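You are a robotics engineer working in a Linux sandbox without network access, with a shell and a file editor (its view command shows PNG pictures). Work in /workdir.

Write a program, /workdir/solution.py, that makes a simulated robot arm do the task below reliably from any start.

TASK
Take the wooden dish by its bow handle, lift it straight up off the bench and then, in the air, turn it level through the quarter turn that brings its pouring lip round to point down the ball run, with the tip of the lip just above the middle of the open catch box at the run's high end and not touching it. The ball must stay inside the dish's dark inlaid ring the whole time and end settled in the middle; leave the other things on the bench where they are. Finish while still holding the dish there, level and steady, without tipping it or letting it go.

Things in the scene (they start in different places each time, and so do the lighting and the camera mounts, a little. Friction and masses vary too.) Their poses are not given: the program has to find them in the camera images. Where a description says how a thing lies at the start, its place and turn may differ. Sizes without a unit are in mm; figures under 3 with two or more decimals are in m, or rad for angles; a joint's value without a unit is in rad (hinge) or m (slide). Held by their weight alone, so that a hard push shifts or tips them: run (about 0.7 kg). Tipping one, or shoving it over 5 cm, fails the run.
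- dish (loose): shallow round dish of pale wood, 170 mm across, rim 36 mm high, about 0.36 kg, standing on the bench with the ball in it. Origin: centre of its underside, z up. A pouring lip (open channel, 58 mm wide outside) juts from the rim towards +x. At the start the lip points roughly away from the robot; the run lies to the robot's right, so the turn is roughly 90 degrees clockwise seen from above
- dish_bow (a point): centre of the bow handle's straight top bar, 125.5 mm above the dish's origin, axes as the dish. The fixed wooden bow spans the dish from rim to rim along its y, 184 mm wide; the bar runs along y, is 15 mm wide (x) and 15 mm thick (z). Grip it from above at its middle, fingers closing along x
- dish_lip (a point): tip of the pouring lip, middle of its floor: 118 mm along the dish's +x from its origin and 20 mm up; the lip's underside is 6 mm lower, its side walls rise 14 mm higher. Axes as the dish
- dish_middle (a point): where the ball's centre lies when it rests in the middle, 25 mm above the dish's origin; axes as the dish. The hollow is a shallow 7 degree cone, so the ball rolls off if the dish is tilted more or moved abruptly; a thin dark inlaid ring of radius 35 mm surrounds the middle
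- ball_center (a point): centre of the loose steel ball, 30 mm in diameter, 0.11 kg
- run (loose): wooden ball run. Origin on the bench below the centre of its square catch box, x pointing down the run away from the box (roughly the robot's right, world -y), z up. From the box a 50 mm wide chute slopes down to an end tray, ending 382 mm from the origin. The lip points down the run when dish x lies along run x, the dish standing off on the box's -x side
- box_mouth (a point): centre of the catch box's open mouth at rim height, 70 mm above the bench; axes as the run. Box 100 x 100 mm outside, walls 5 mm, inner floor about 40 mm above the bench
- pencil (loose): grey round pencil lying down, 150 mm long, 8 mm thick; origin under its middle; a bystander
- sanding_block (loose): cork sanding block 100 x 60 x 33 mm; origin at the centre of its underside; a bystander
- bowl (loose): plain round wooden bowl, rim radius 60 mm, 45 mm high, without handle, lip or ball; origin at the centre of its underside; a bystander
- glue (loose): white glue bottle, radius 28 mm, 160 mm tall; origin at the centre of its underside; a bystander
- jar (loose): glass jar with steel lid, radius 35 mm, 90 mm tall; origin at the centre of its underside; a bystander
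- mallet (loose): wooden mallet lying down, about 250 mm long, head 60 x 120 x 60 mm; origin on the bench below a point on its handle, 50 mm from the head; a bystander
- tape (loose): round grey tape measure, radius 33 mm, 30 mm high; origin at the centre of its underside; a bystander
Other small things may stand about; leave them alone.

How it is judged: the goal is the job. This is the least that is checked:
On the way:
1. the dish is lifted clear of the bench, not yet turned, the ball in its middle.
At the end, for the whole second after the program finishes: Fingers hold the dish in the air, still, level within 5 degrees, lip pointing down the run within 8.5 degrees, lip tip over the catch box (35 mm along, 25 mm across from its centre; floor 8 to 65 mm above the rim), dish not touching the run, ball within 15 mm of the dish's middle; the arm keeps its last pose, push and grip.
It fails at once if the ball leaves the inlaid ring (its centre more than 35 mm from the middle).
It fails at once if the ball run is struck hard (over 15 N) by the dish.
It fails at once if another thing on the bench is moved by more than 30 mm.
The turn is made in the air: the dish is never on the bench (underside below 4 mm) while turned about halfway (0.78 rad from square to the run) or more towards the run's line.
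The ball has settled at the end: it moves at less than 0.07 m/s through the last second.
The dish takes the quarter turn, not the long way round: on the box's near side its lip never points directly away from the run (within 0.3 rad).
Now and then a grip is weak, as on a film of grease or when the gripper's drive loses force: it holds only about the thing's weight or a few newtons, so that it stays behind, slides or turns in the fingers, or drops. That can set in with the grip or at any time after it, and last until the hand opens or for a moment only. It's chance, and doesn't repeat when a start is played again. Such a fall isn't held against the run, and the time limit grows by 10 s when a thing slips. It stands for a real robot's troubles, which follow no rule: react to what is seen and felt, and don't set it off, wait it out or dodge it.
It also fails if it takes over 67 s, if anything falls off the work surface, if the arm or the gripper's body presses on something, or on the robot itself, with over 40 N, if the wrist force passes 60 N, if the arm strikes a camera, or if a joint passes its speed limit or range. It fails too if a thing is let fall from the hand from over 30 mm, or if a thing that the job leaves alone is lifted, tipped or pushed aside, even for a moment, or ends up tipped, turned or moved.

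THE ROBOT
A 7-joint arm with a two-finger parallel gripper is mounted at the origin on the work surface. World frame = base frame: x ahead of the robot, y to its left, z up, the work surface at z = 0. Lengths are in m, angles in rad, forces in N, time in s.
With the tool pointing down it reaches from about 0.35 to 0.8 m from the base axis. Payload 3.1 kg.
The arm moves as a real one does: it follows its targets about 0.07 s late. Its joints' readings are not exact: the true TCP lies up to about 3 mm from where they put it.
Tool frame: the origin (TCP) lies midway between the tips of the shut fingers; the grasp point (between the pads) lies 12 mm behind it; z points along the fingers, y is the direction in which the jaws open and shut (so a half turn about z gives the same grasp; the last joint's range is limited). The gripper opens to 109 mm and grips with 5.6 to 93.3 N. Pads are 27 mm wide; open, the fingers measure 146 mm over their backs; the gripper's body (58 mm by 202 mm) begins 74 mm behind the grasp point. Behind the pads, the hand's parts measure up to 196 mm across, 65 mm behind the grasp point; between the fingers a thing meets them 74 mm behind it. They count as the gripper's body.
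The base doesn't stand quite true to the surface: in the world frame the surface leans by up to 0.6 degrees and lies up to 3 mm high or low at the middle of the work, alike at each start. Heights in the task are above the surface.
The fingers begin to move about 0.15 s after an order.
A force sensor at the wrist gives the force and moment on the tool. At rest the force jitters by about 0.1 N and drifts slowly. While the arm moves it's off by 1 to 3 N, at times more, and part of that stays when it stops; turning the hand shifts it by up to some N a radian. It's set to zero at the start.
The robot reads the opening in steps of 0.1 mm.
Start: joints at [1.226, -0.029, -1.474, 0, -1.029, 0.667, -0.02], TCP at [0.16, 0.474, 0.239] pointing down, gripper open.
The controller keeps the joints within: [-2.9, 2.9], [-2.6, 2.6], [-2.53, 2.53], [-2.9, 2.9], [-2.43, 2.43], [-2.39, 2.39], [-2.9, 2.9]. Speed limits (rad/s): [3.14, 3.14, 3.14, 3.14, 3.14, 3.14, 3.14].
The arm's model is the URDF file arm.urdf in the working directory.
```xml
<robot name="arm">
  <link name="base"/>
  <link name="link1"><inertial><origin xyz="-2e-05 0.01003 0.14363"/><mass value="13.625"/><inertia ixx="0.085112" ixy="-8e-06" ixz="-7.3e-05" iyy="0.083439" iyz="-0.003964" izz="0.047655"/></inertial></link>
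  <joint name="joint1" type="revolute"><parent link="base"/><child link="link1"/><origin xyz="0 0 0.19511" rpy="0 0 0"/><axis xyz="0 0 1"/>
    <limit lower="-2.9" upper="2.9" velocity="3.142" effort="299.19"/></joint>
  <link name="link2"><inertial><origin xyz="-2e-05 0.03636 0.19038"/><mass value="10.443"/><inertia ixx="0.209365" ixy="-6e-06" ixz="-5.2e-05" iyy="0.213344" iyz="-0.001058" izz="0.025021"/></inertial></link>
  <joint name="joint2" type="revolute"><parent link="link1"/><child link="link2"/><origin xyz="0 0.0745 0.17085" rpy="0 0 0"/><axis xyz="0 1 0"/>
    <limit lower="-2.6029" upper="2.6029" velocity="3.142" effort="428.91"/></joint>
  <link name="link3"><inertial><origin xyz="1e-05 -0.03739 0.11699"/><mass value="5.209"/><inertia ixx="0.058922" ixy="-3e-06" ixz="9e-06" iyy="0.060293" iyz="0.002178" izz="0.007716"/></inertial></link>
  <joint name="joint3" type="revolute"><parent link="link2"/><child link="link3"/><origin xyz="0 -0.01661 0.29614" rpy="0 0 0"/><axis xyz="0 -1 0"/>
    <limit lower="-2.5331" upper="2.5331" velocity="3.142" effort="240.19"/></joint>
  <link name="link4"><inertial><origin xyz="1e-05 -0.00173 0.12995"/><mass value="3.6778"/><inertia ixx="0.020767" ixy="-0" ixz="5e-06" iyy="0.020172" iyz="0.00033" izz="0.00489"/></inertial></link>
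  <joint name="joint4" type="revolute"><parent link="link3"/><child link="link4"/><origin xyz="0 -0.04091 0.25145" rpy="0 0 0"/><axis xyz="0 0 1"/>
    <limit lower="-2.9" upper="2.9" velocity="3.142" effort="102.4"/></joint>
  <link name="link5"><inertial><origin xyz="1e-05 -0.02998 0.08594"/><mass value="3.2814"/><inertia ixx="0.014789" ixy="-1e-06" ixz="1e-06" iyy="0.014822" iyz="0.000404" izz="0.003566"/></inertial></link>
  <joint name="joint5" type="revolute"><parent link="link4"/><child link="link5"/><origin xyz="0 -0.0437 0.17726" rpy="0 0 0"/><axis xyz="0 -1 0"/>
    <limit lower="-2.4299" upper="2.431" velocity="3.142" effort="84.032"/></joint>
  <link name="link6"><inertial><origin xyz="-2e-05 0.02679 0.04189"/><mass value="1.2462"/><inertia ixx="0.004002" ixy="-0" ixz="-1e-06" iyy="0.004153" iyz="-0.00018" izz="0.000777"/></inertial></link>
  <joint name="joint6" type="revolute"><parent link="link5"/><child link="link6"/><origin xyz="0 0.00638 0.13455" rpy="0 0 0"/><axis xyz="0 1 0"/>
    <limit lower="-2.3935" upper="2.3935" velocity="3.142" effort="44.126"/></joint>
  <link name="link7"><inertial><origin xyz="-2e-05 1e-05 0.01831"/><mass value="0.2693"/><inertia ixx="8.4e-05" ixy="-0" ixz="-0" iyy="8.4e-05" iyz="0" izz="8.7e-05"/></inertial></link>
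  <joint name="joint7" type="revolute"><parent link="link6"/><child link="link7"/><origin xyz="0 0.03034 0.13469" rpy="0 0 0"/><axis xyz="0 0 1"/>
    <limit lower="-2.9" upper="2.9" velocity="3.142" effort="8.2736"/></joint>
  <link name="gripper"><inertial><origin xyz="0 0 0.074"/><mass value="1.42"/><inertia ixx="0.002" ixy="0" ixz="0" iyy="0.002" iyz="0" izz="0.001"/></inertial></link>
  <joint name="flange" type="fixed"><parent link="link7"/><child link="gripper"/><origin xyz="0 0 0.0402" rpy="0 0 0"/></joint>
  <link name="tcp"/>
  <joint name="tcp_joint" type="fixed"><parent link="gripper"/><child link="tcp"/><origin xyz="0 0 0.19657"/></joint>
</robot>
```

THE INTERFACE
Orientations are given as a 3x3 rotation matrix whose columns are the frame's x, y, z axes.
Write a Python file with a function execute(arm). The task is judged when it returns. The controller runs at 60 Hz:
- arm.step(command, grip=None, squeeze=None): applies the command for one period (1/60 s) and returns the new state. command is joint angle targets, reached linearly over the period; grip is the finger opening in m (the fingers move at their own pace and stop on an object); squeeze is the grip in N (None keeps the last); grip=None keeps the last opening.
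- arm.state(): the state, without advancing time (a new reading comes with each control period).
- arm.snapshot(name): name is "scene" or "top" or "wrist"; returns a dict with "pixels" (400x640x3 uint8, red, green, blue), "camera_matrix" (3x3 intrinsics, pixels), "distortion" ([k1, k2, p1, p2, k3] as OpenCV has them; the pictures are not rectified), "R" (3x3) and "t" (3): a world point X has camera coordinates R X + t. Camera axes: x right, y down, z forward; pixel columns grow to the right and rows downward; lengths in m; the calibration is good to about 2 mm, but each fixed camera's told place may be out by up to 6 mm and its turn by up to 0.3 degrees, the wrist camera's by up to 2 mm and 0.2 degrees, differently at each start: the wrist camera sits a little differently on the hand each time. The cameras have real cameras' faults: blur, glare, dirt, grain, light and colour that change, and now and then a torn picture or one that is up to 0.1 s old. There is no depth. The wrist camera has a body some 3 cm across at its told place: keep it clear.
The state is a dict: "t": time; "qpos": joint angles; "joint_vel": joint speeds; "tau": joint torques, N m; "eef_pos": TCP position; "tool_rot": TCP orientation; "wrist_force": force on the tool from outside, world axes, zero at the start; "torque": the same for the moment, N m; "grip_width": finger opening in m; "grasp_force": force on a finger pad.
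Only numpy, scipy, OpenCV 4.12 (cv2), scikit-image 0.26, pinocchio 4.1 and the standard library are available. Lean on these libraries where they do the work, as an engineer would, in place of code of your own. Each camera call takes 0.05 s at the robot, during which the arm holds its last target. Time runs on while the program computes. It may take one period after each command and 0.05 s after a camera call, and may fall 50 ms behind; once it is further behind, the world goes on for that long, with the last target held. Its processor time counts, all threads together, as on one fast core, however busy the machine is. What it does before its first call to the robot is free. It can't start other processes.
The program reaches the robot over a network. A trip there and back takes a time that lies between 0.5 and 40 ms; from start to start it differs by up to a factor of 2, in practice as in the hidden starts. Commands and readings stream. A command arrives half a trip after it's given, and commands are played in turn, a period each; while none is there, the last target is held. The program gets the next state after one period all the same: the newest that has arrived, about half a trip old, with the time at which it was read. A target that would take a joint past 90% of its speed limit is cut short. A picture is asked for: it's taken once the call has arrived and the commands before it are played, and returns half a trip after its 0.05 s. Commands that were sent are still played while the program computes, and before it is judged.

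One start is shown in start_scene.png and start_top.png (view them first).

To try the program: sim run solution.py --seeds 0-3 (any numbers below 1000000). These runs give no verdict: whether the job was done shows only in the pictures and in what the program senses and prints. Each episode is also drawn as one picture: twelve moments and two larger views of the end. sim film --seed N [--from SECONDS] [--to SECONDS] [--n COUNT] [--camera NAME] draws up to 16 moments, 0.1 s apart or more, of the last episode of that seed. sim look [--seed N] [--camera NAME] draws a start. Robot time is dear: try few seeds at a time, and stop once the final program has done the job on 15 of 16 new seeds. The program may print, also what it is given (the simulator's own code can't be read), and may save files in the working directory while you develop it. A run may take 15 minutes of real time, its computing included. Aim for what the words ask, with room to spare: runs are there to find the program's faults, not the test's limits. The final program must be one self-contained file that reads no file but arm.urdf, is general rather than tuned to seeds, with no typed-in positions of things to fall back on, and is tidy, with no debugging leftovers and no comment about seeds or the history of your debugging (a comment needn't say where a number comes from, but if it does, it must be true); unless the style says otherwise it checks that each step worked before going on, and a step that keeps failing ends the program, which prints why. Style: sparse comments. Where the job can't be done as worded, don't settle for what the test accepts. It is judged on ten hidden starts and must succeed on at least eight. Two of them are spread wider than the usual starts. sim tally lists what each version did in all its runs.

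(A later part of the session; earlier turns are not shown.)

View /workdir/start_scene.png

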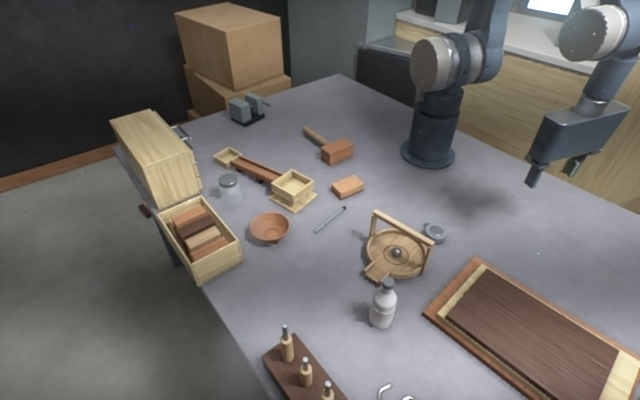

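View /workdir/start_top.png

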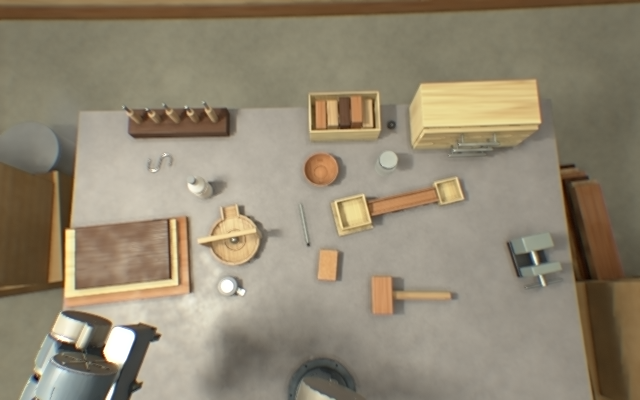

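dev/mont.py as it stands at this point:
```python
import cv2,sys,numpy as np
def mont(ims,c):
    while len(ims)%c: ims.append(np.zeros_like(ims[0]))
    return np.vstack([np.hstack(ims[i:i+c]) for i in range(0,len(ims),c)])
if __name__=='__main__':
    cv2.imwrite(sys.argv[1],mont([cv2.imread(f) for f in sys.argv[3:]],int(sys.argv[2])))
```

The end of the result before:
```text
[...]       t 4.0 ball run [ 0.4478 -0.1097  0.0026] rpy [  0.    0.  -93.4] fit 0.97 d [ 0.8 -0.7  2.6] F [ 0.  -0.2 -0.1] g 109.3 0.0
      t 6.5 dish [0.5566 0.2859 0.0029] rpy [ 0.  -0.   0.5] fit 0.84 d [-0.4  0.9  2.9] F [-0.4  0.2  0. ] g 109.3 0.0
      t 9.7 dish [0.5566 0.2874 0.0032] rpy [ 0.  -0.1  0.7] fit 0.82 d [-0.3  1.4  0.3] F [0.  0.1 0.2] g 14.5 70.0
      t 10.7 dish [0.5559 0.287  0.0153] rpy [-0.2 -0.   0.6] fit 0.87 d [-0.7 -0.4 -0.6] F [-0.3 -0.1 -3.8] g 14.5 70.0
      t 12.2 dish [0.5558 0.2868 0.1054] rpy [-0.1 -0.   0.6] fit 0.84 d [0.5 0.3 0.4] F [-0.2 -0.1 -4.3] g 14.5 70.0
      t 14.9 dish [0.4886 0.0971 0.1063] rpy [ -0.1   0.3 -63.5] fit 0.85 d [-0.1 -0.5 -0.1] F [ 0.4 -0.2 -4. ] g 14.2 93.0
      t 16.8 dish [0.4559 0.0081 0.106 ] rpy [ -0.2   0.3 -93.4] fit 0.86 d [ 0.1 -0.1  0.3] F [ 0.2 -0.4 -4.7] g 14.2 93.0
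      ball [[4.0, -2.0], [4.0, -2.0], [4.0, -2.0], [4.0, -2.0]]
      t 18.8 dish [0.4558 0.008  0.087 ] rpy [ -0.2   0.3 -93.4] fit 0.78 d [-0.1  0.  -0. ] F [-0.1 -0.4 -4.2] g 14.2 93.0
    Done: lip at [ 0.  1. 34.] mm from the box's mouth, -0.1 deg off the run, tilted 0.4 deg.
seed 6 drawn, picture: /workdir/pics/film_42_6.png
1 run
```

```bash
cd /workdir; sim film --seed 15 --from 13.7 --to 15.2 --n 16 --camera wrist | tee dev/o2.txt; cp $(grep -o '/workdir/pics/[a-z_0-9]*.png' dev/o2.txt) dev/m.png
```

View /workdir/dev/m.png

```text
picture: /workdir/pics/part_0_15.png
```

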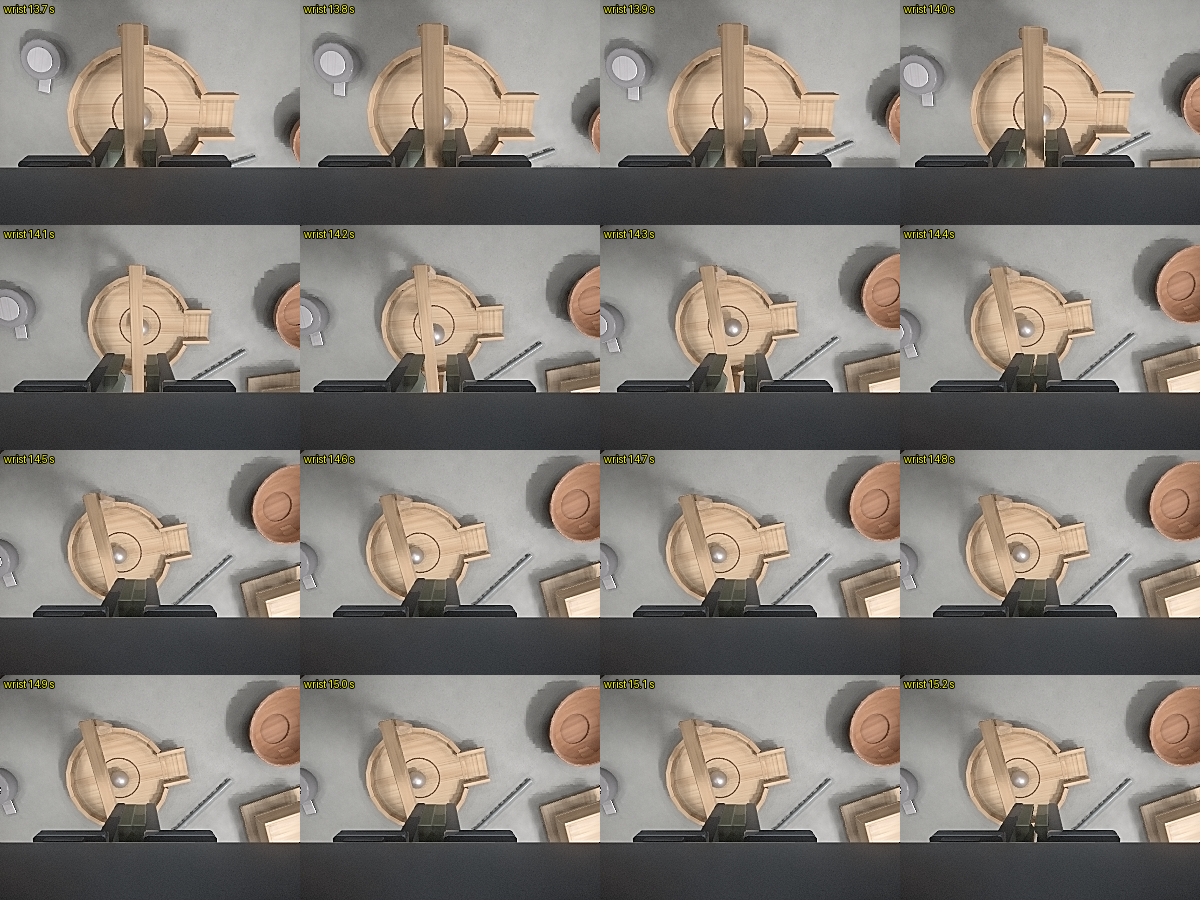

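```bash
cd /workdir; python3 - <<'E'
import re
s=open('solution.py').read()
print([n for n in set(re.findall(r'^(?:def |class |    def )?([A-Za-z_]+)(?: =|\(|:)',s,re.M)) if len(re.findall(r'\b'+n+r'\b',s))<2],max(map(len,s.splitlines())),len(s.splitlines()))
E
sim run solution.py --seeds 100-107 | grep -v printed:
```

```text
['execute'] 116 620
seed 100: ran (21.35 s, 1.01 s of it while the program computed)
  peaks (forces smoothed over 0.04 s; joint_speed as a share of its limit): {'wrist_N': 5.61, 'joint_speed': 0.43}
    Done: lip at [-0.  1. 34.] mm from the box's mouth, -0.2 deg off the run, tilted 0.2 deg.
seed 101: ran (19.28 s, 1.04 s of it while the program computed)
  peaks (forces smoothed over 0.04 s; joint_speed as a share of its limit): {'wrist_N': 5.92, 'joint_speed': 0.42}
    Done: lip at [-0.  1. 34.] mm from the box's mouth, -0.0 deg off the run, tilted 0.2 deg.
seed 102: ran (20.68 s, 1.06 s of it while the program computed)
  peaks (forces smoothed over 0.04 s; joint_speed as a share of its limit): {'wrist_N': 6.23, 'joint_speed': 0.48}
    Done: lip at [-0.  2. 34.] mm from the box's mouth, 0.1 deg off the run, tilted 0.4 deg.
seed 103: ran (19.79 s, 1.04 s of it while the program computed)
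  peaks (forces smoothed over 0.04 s; joint_speed as a share of its limit): {'wrist_N': 6.59, 'joint_speed': 0.43}
    Done: lip at [ 0.  0. 35.] mm from the box's mouth, -0.3 deg off the run, tilted 0.5 deg.
seed 104: ran (20.3 s, 1.16 s of it while the program computed)
  peaks (forces smoothed over 0.04 s; joint_speed as a share of its limit): {'wrist_N': 5.35, 'joint_speed': 0.46}
    Done: lip at [-1.  1. 34.] mm from the box's mouth, -0.1 deg off the run, tilted 0.2 deg.
seed 105: ran (18.34 s, 0.96 s of it while the program computed)
  peaks (forces smoothed over 0.04 s; joint_speed as a share of its limit): {'wrist_N': 5.55, 'joint_speed': 0.41}
    Done: lip at [ 1.  2. 34.] mm from the box's mouth, 0.2 deg off the run, tilted 0.5 deg.
seed 106: ran (18.68 s, 1.05 s of it while the program computed)
  peaks (forces smoothed over 0.04 s; joint_speed as a share of its limit): {'wrist_N': 5.72, 'joint_speed': 0.38}
    Done: lip at [-1.  1. 33.] mm from the box's mouth, -0.2 deg off the run, tilted 0.6 deg.
seed 107: ran (20.2 s, 1.02 s of it while the program computed)
  peaks (forces smoothed over 0.04 s; joint_speed as a share of its limit): {'wrist_N': 5.46, 'joint_speed': 0.48}
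    Done: lip at [-0.  0. 34.] mm from the box's mouth, -0.3 deg off the run, tilted 0.3 deg.
seed 100 drawn, picture: /workdir/pics/film_50_100.png
seed 101 drawn, picture: /workdir/pics/film_50_101.png
seed 102 drawn, picture: /workdir/pics/film_50_102.png
seed 103 drawn, picture: /workdir/pics/film_50_103.png
seed 104 drawn, picture: /workdir/pics/film_50_104.png
seed 105 drawn, picture: /workdir/pics/film_50_105.png
seed 106 drawn, picture: /workdir/pics/film_50_106.png
seed 107 drawn, picture: /workdir/pics/film_50_107.png
8 run
```

```bash
cd /workdir; sim run solution.py --seeds 108-115 | grep -v -e printed: -e drawn
python3 - <<'E'
import cv2,glob,sys;sys.path.append('dev');from mont import *
for k in(0,1):
    ims=[]
    for s in range(100+8*k,108+8*k):
        im=cv2.imread(glob.glob(f'pics/film_*_{s}.png')[0])
        z=lambda a:cv2.resize(a[35:215,20:260],(360,270),interpolation=2)
        ims.append(np.hstack([z(im[:225,:300]),z(im[450:675,900:]),cv2.resize(im[675:1035,120:600],(360,270))]))
    cv2.imwrite(f'dev/e{k}.png',mont(ims,2))
E
```

View /workdir/dev/e0.png

View /workdir/dev/e1.png

```text
seed 108: ran (19.87 s, 1.08 s of it while the program computed)
  peaks (forces smoothed over 0.04 s; joint_speed as a share of its limit): {'wrist_N': 5.42, 'joint_speed': 0.5}
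    Done: lip at [-1.  1. 34.] mm from the box's mouth, -0.3 deg off the run, tilted 0.3 deg.
seed 109: ran (20.25 s, 1.07 s of it while the program computed)
  peaks (forces smoothed over 0.04 s; joint_speed as a share of its limit): {'wrist_N': 5.16, 'joint_speed': 0.47}
    Done: lip at [ 2.  0. 35.] mm from the box's mouth, -0.2 deg off the run, tilted 0.1 deg.
seed 110: ran (19.37 s, 1.13 s of it while the program computed)
  peaks (forces smoothed over 0.04 s; joint_speed as a share of its limit): {'wrist_N': 5.76, 'joint_speed': 0.38}
    Done: lip at [-1.  1. 33.] mm from the box's mouth, -0.0 deg off the run, tilted 0.7 deg.
seed 111: ran (26.12 s, 1.03 s of it while the program computed)
  peaks (forces smoothed over 0.04 s; joint_speed as a share of its limit): {'wrist_N': 6.52, 'joint_speed': 0.44}
    Stopped: the dish is over the box, but dish and ball were not seen to come to rest.
seed 112: ran (20.0 s, 1.07 s of it while the program computed)
  peaks (forces smoothed over 0.04 s; joint_speed as a share of its limit): {'wrist_N': 6.58, 'joint_speed': 0.48}
    Done: lip at [ 1.  2. 34.] mm from the box's mouth, 0.3 deg off the run, tilted 0.5 deg.
seed 113: ran (19.37 s, 1.06 s of it while the program computed)
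  peaks (forces smoothed over 0.04 s; joint_speed as a share of its limit): {'wrist_N': 5.81, 'joint_speed': 0.46}
    Done: lip at [-0.  1. 34.] mm from the box's mouth, -0.2 deg off the run, tilted 0.2 deg.
seed 114: ran (19.87 s, 1.11 s of it while the program computed)
  peaks (forces smoothed over 0.04 s; joint_speed as a share of its limit): {'wrist_N': 5.28, 'joint_speed': 0.47}
    Done: lip at [-1.  1. 34.] mm from the box's mouth, 0.2 deg off the run, tilted 0.5 deg.
seed 115: ran (31.07 s, 1.3 s of it while the program computed)
  peaks (forces smoothed over 0.04 s; joint_speed as a share of its limit): {'wrist_N': 6.45, 'joint_speed': 0.4}
    Attempt 1 failed: the dish did not come up firmly with the hand.
    Done: lip at [-1.  1. 34.] mm from the box's mouth, -0.1 deg off the run, tilted 0.3 deg.
8 run
```

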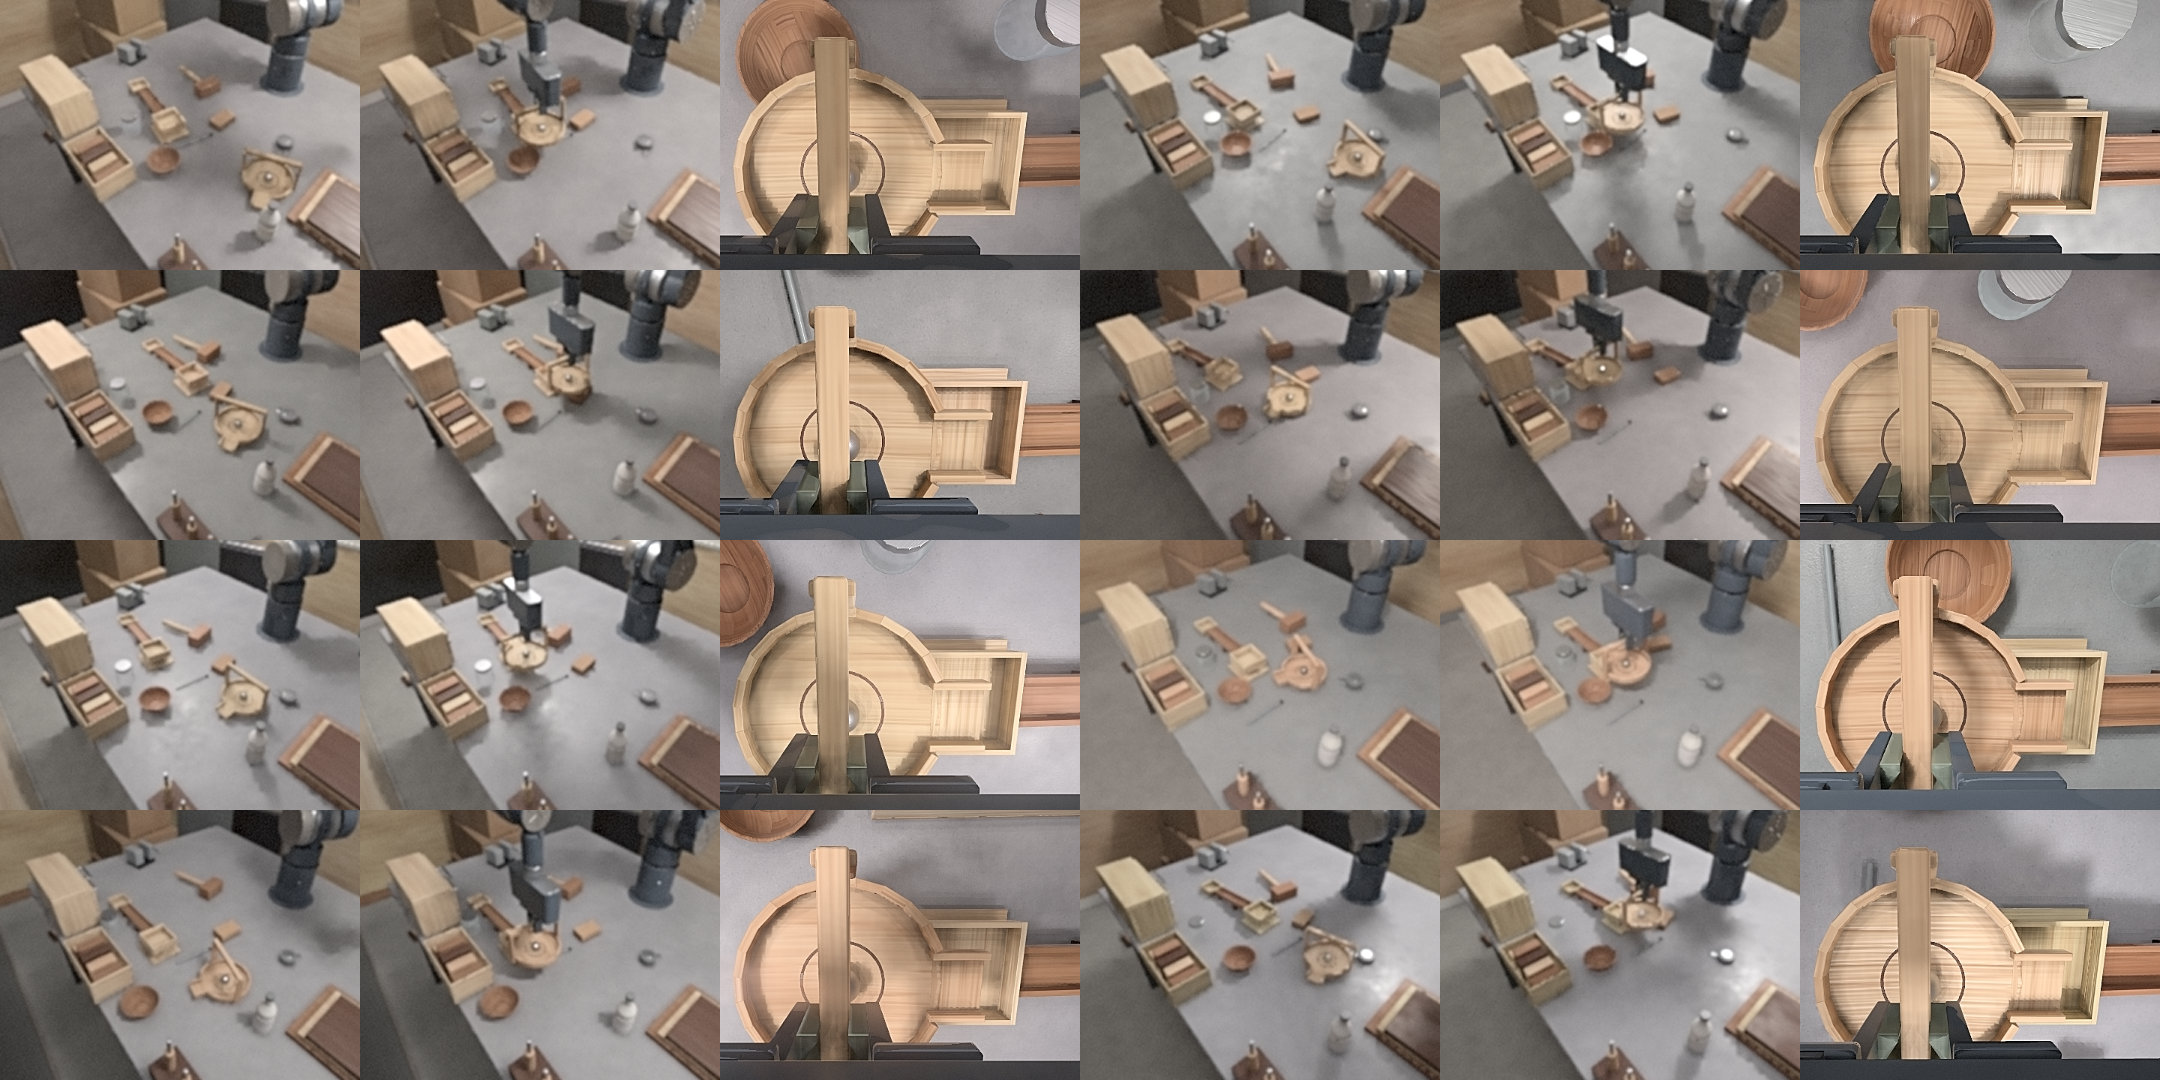

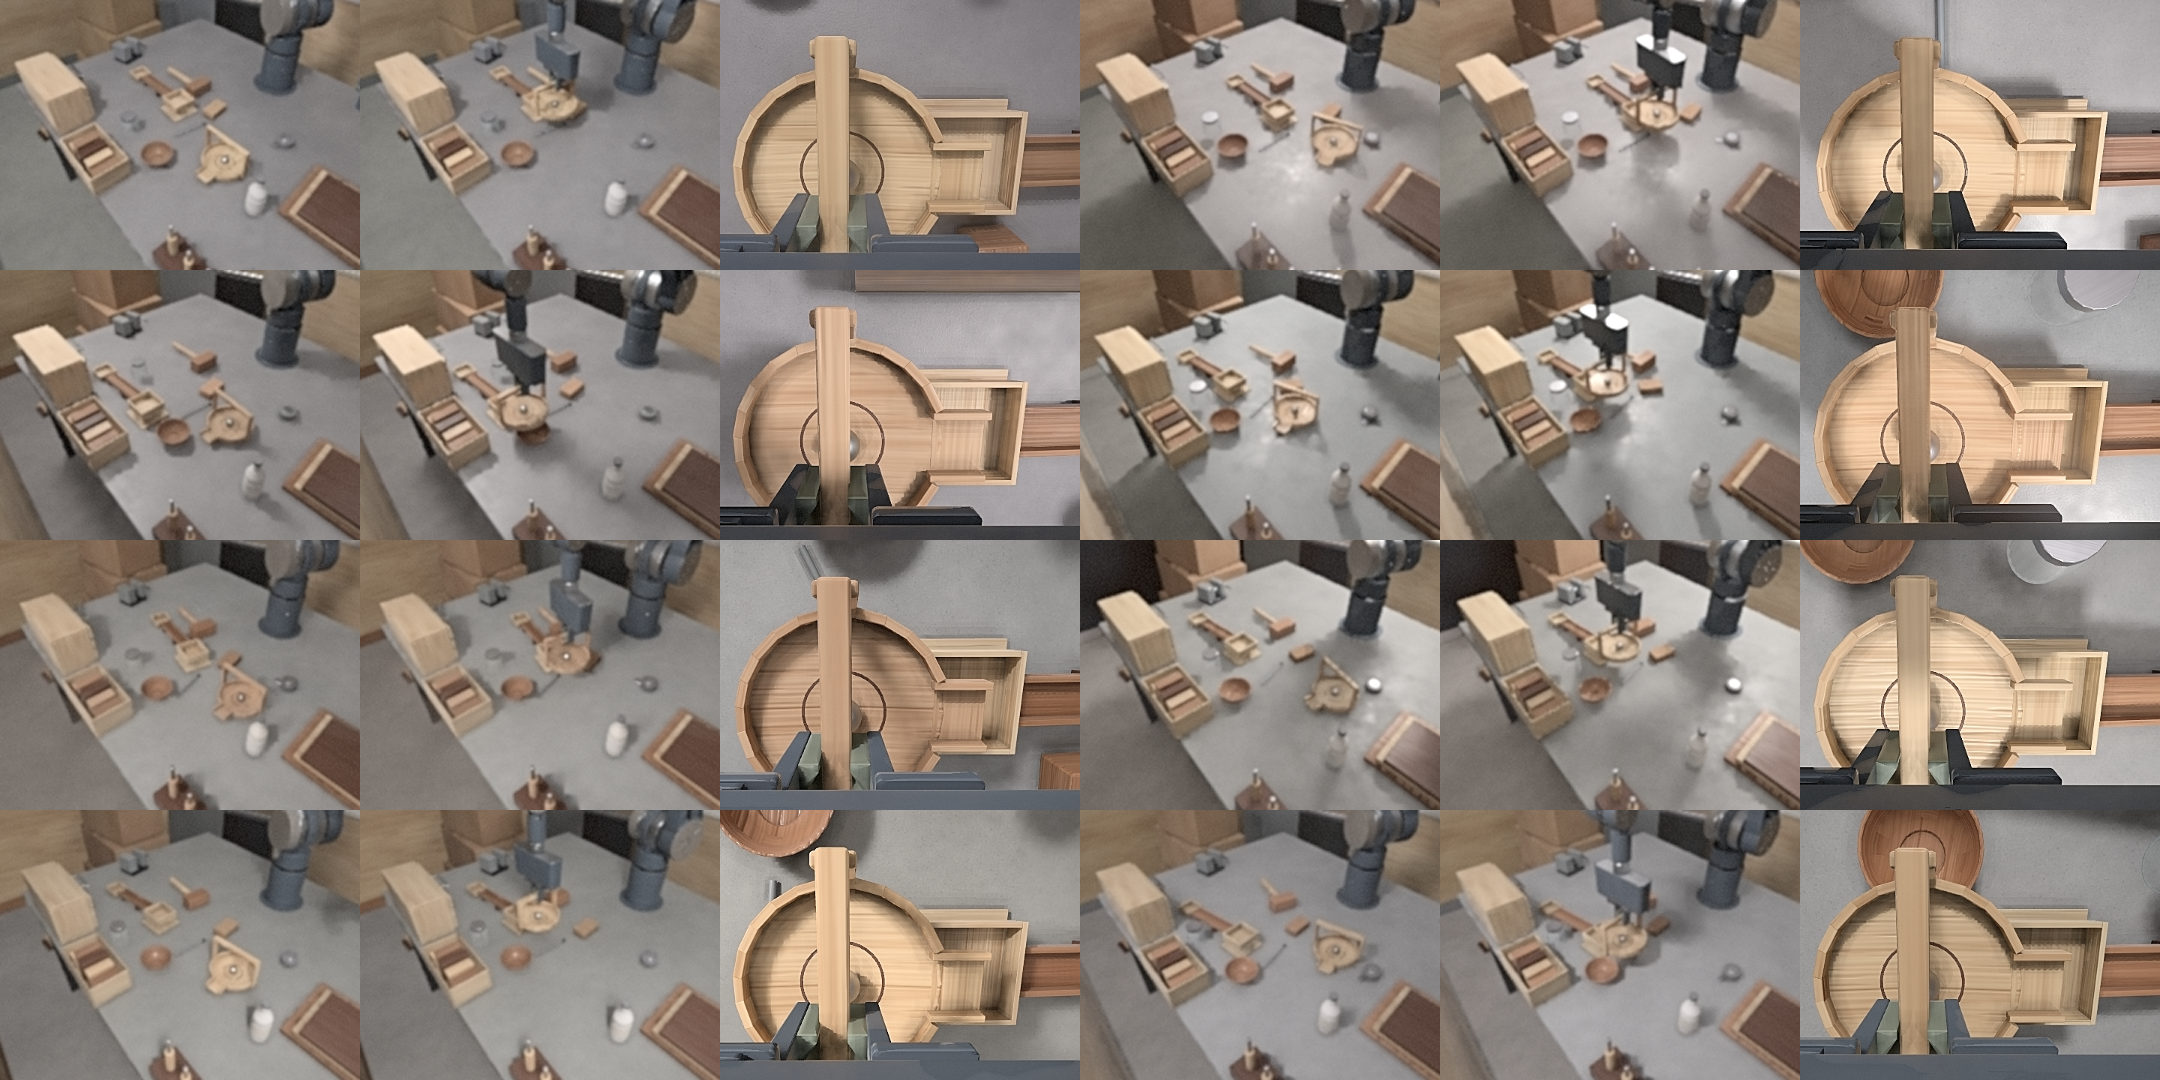

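```bash
cd /workdir; a=$(sim film --seed 111 --from 25.3 --to 26.1 --n 8 --camera wrist | grep -o '/workdir.*png'); b=$(sim film --seed 115 --from 10 --to 17.5 --n 16 --camera wrist| grep -o '/workdir.*png'); python3 -c "
import cv2,numpy as np;cv2.imwrite('dev/m.png',np.vstack([cv2.imread('$a'),cv2.imread('$b')]))"; sim tally
```

View /workdir/dev/m.png

```text
version 1, dev/grab0.py: 1 runs, on seeds 0; peak wrist force 0 N, highest fall 0 mm, largest shift of a thing to be left alone 0 mm
version 2, dev/grab1.py: 1 runs, on seeds 0; peak wrist force 2 N, highest fall 0 mm, largest shift of a thing to be left alone 0 mm
version 3, dev/grab2.py: 20 runs, on seeds 0-19; peak wrist force 0 N, highest fall 0 mm, largest shift of a thing to be left alone 0 mm
version 4, dev/logged.py: 3 runs, on seeds 0-2; peak wrist force 6 N, highest fall 0 mm, largest shift of a thing to be left alone 0 mm
version 5, dev/logged.py: 7 runs, on seeds 3-9; peak wrist force 6 N, highest fall 0 mm, largest shift of a thing to be left alone 0 mm
version 6, dev/logged.py: 8 runs, on seeds 10-17; peak wrist force 7 N, highest fall 1 mm, largest shift of a thing to be left alone 0 mm
version 7, dev/logged.py: 1 runs, on seeds 15; peak wrist force 6 N, highest fall 82 mm, largest shift of a thing to be left alone 0 mm
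version 8, dev/logged.py: 1 runs, on seeds 6; peak wrist force 6 N, highest fall 0 mm, largest shift of a thing to be left alone 0 mm
version 9, solution.py as it stands: 16 runs, on seeds 100-115; peak wrist force 7 N, highest fall 1 mm, largest shift of a thing to be left alone 0 mm
```

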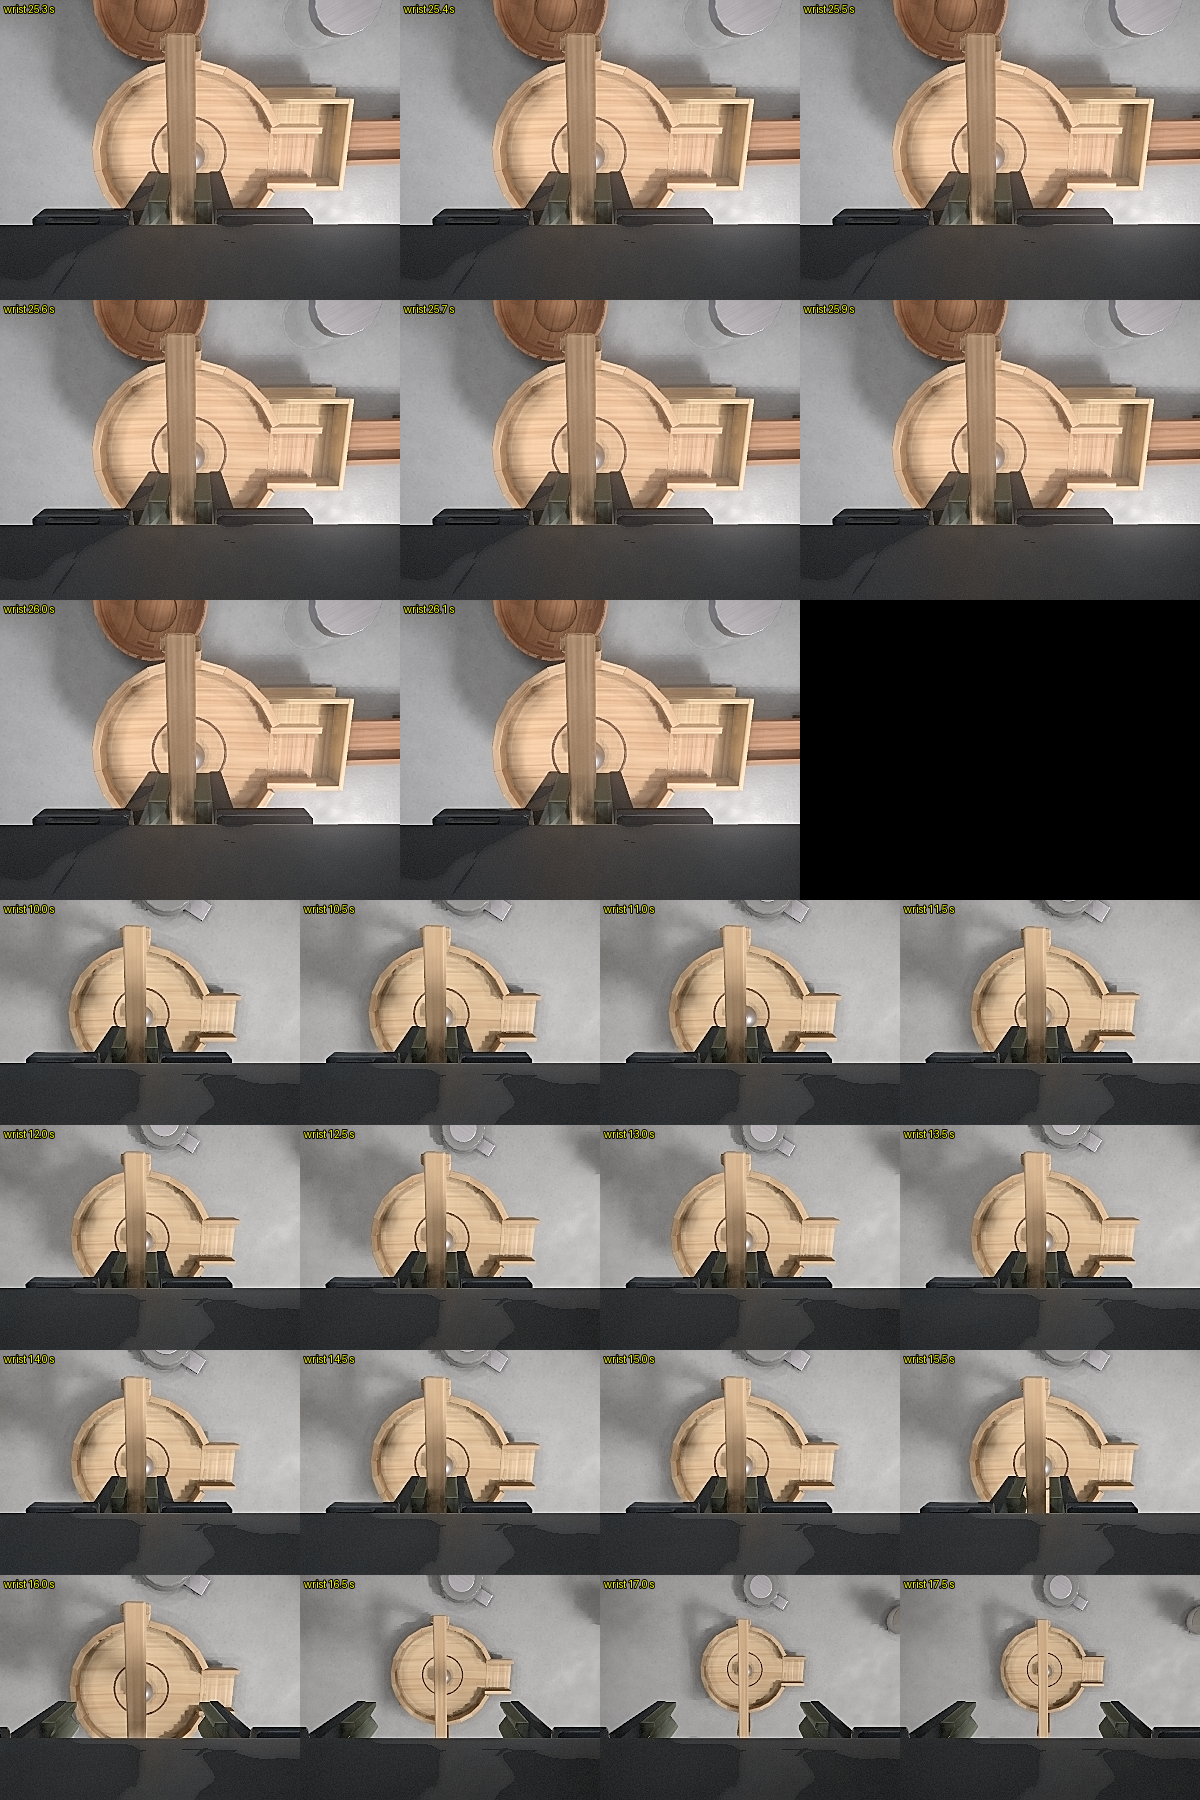

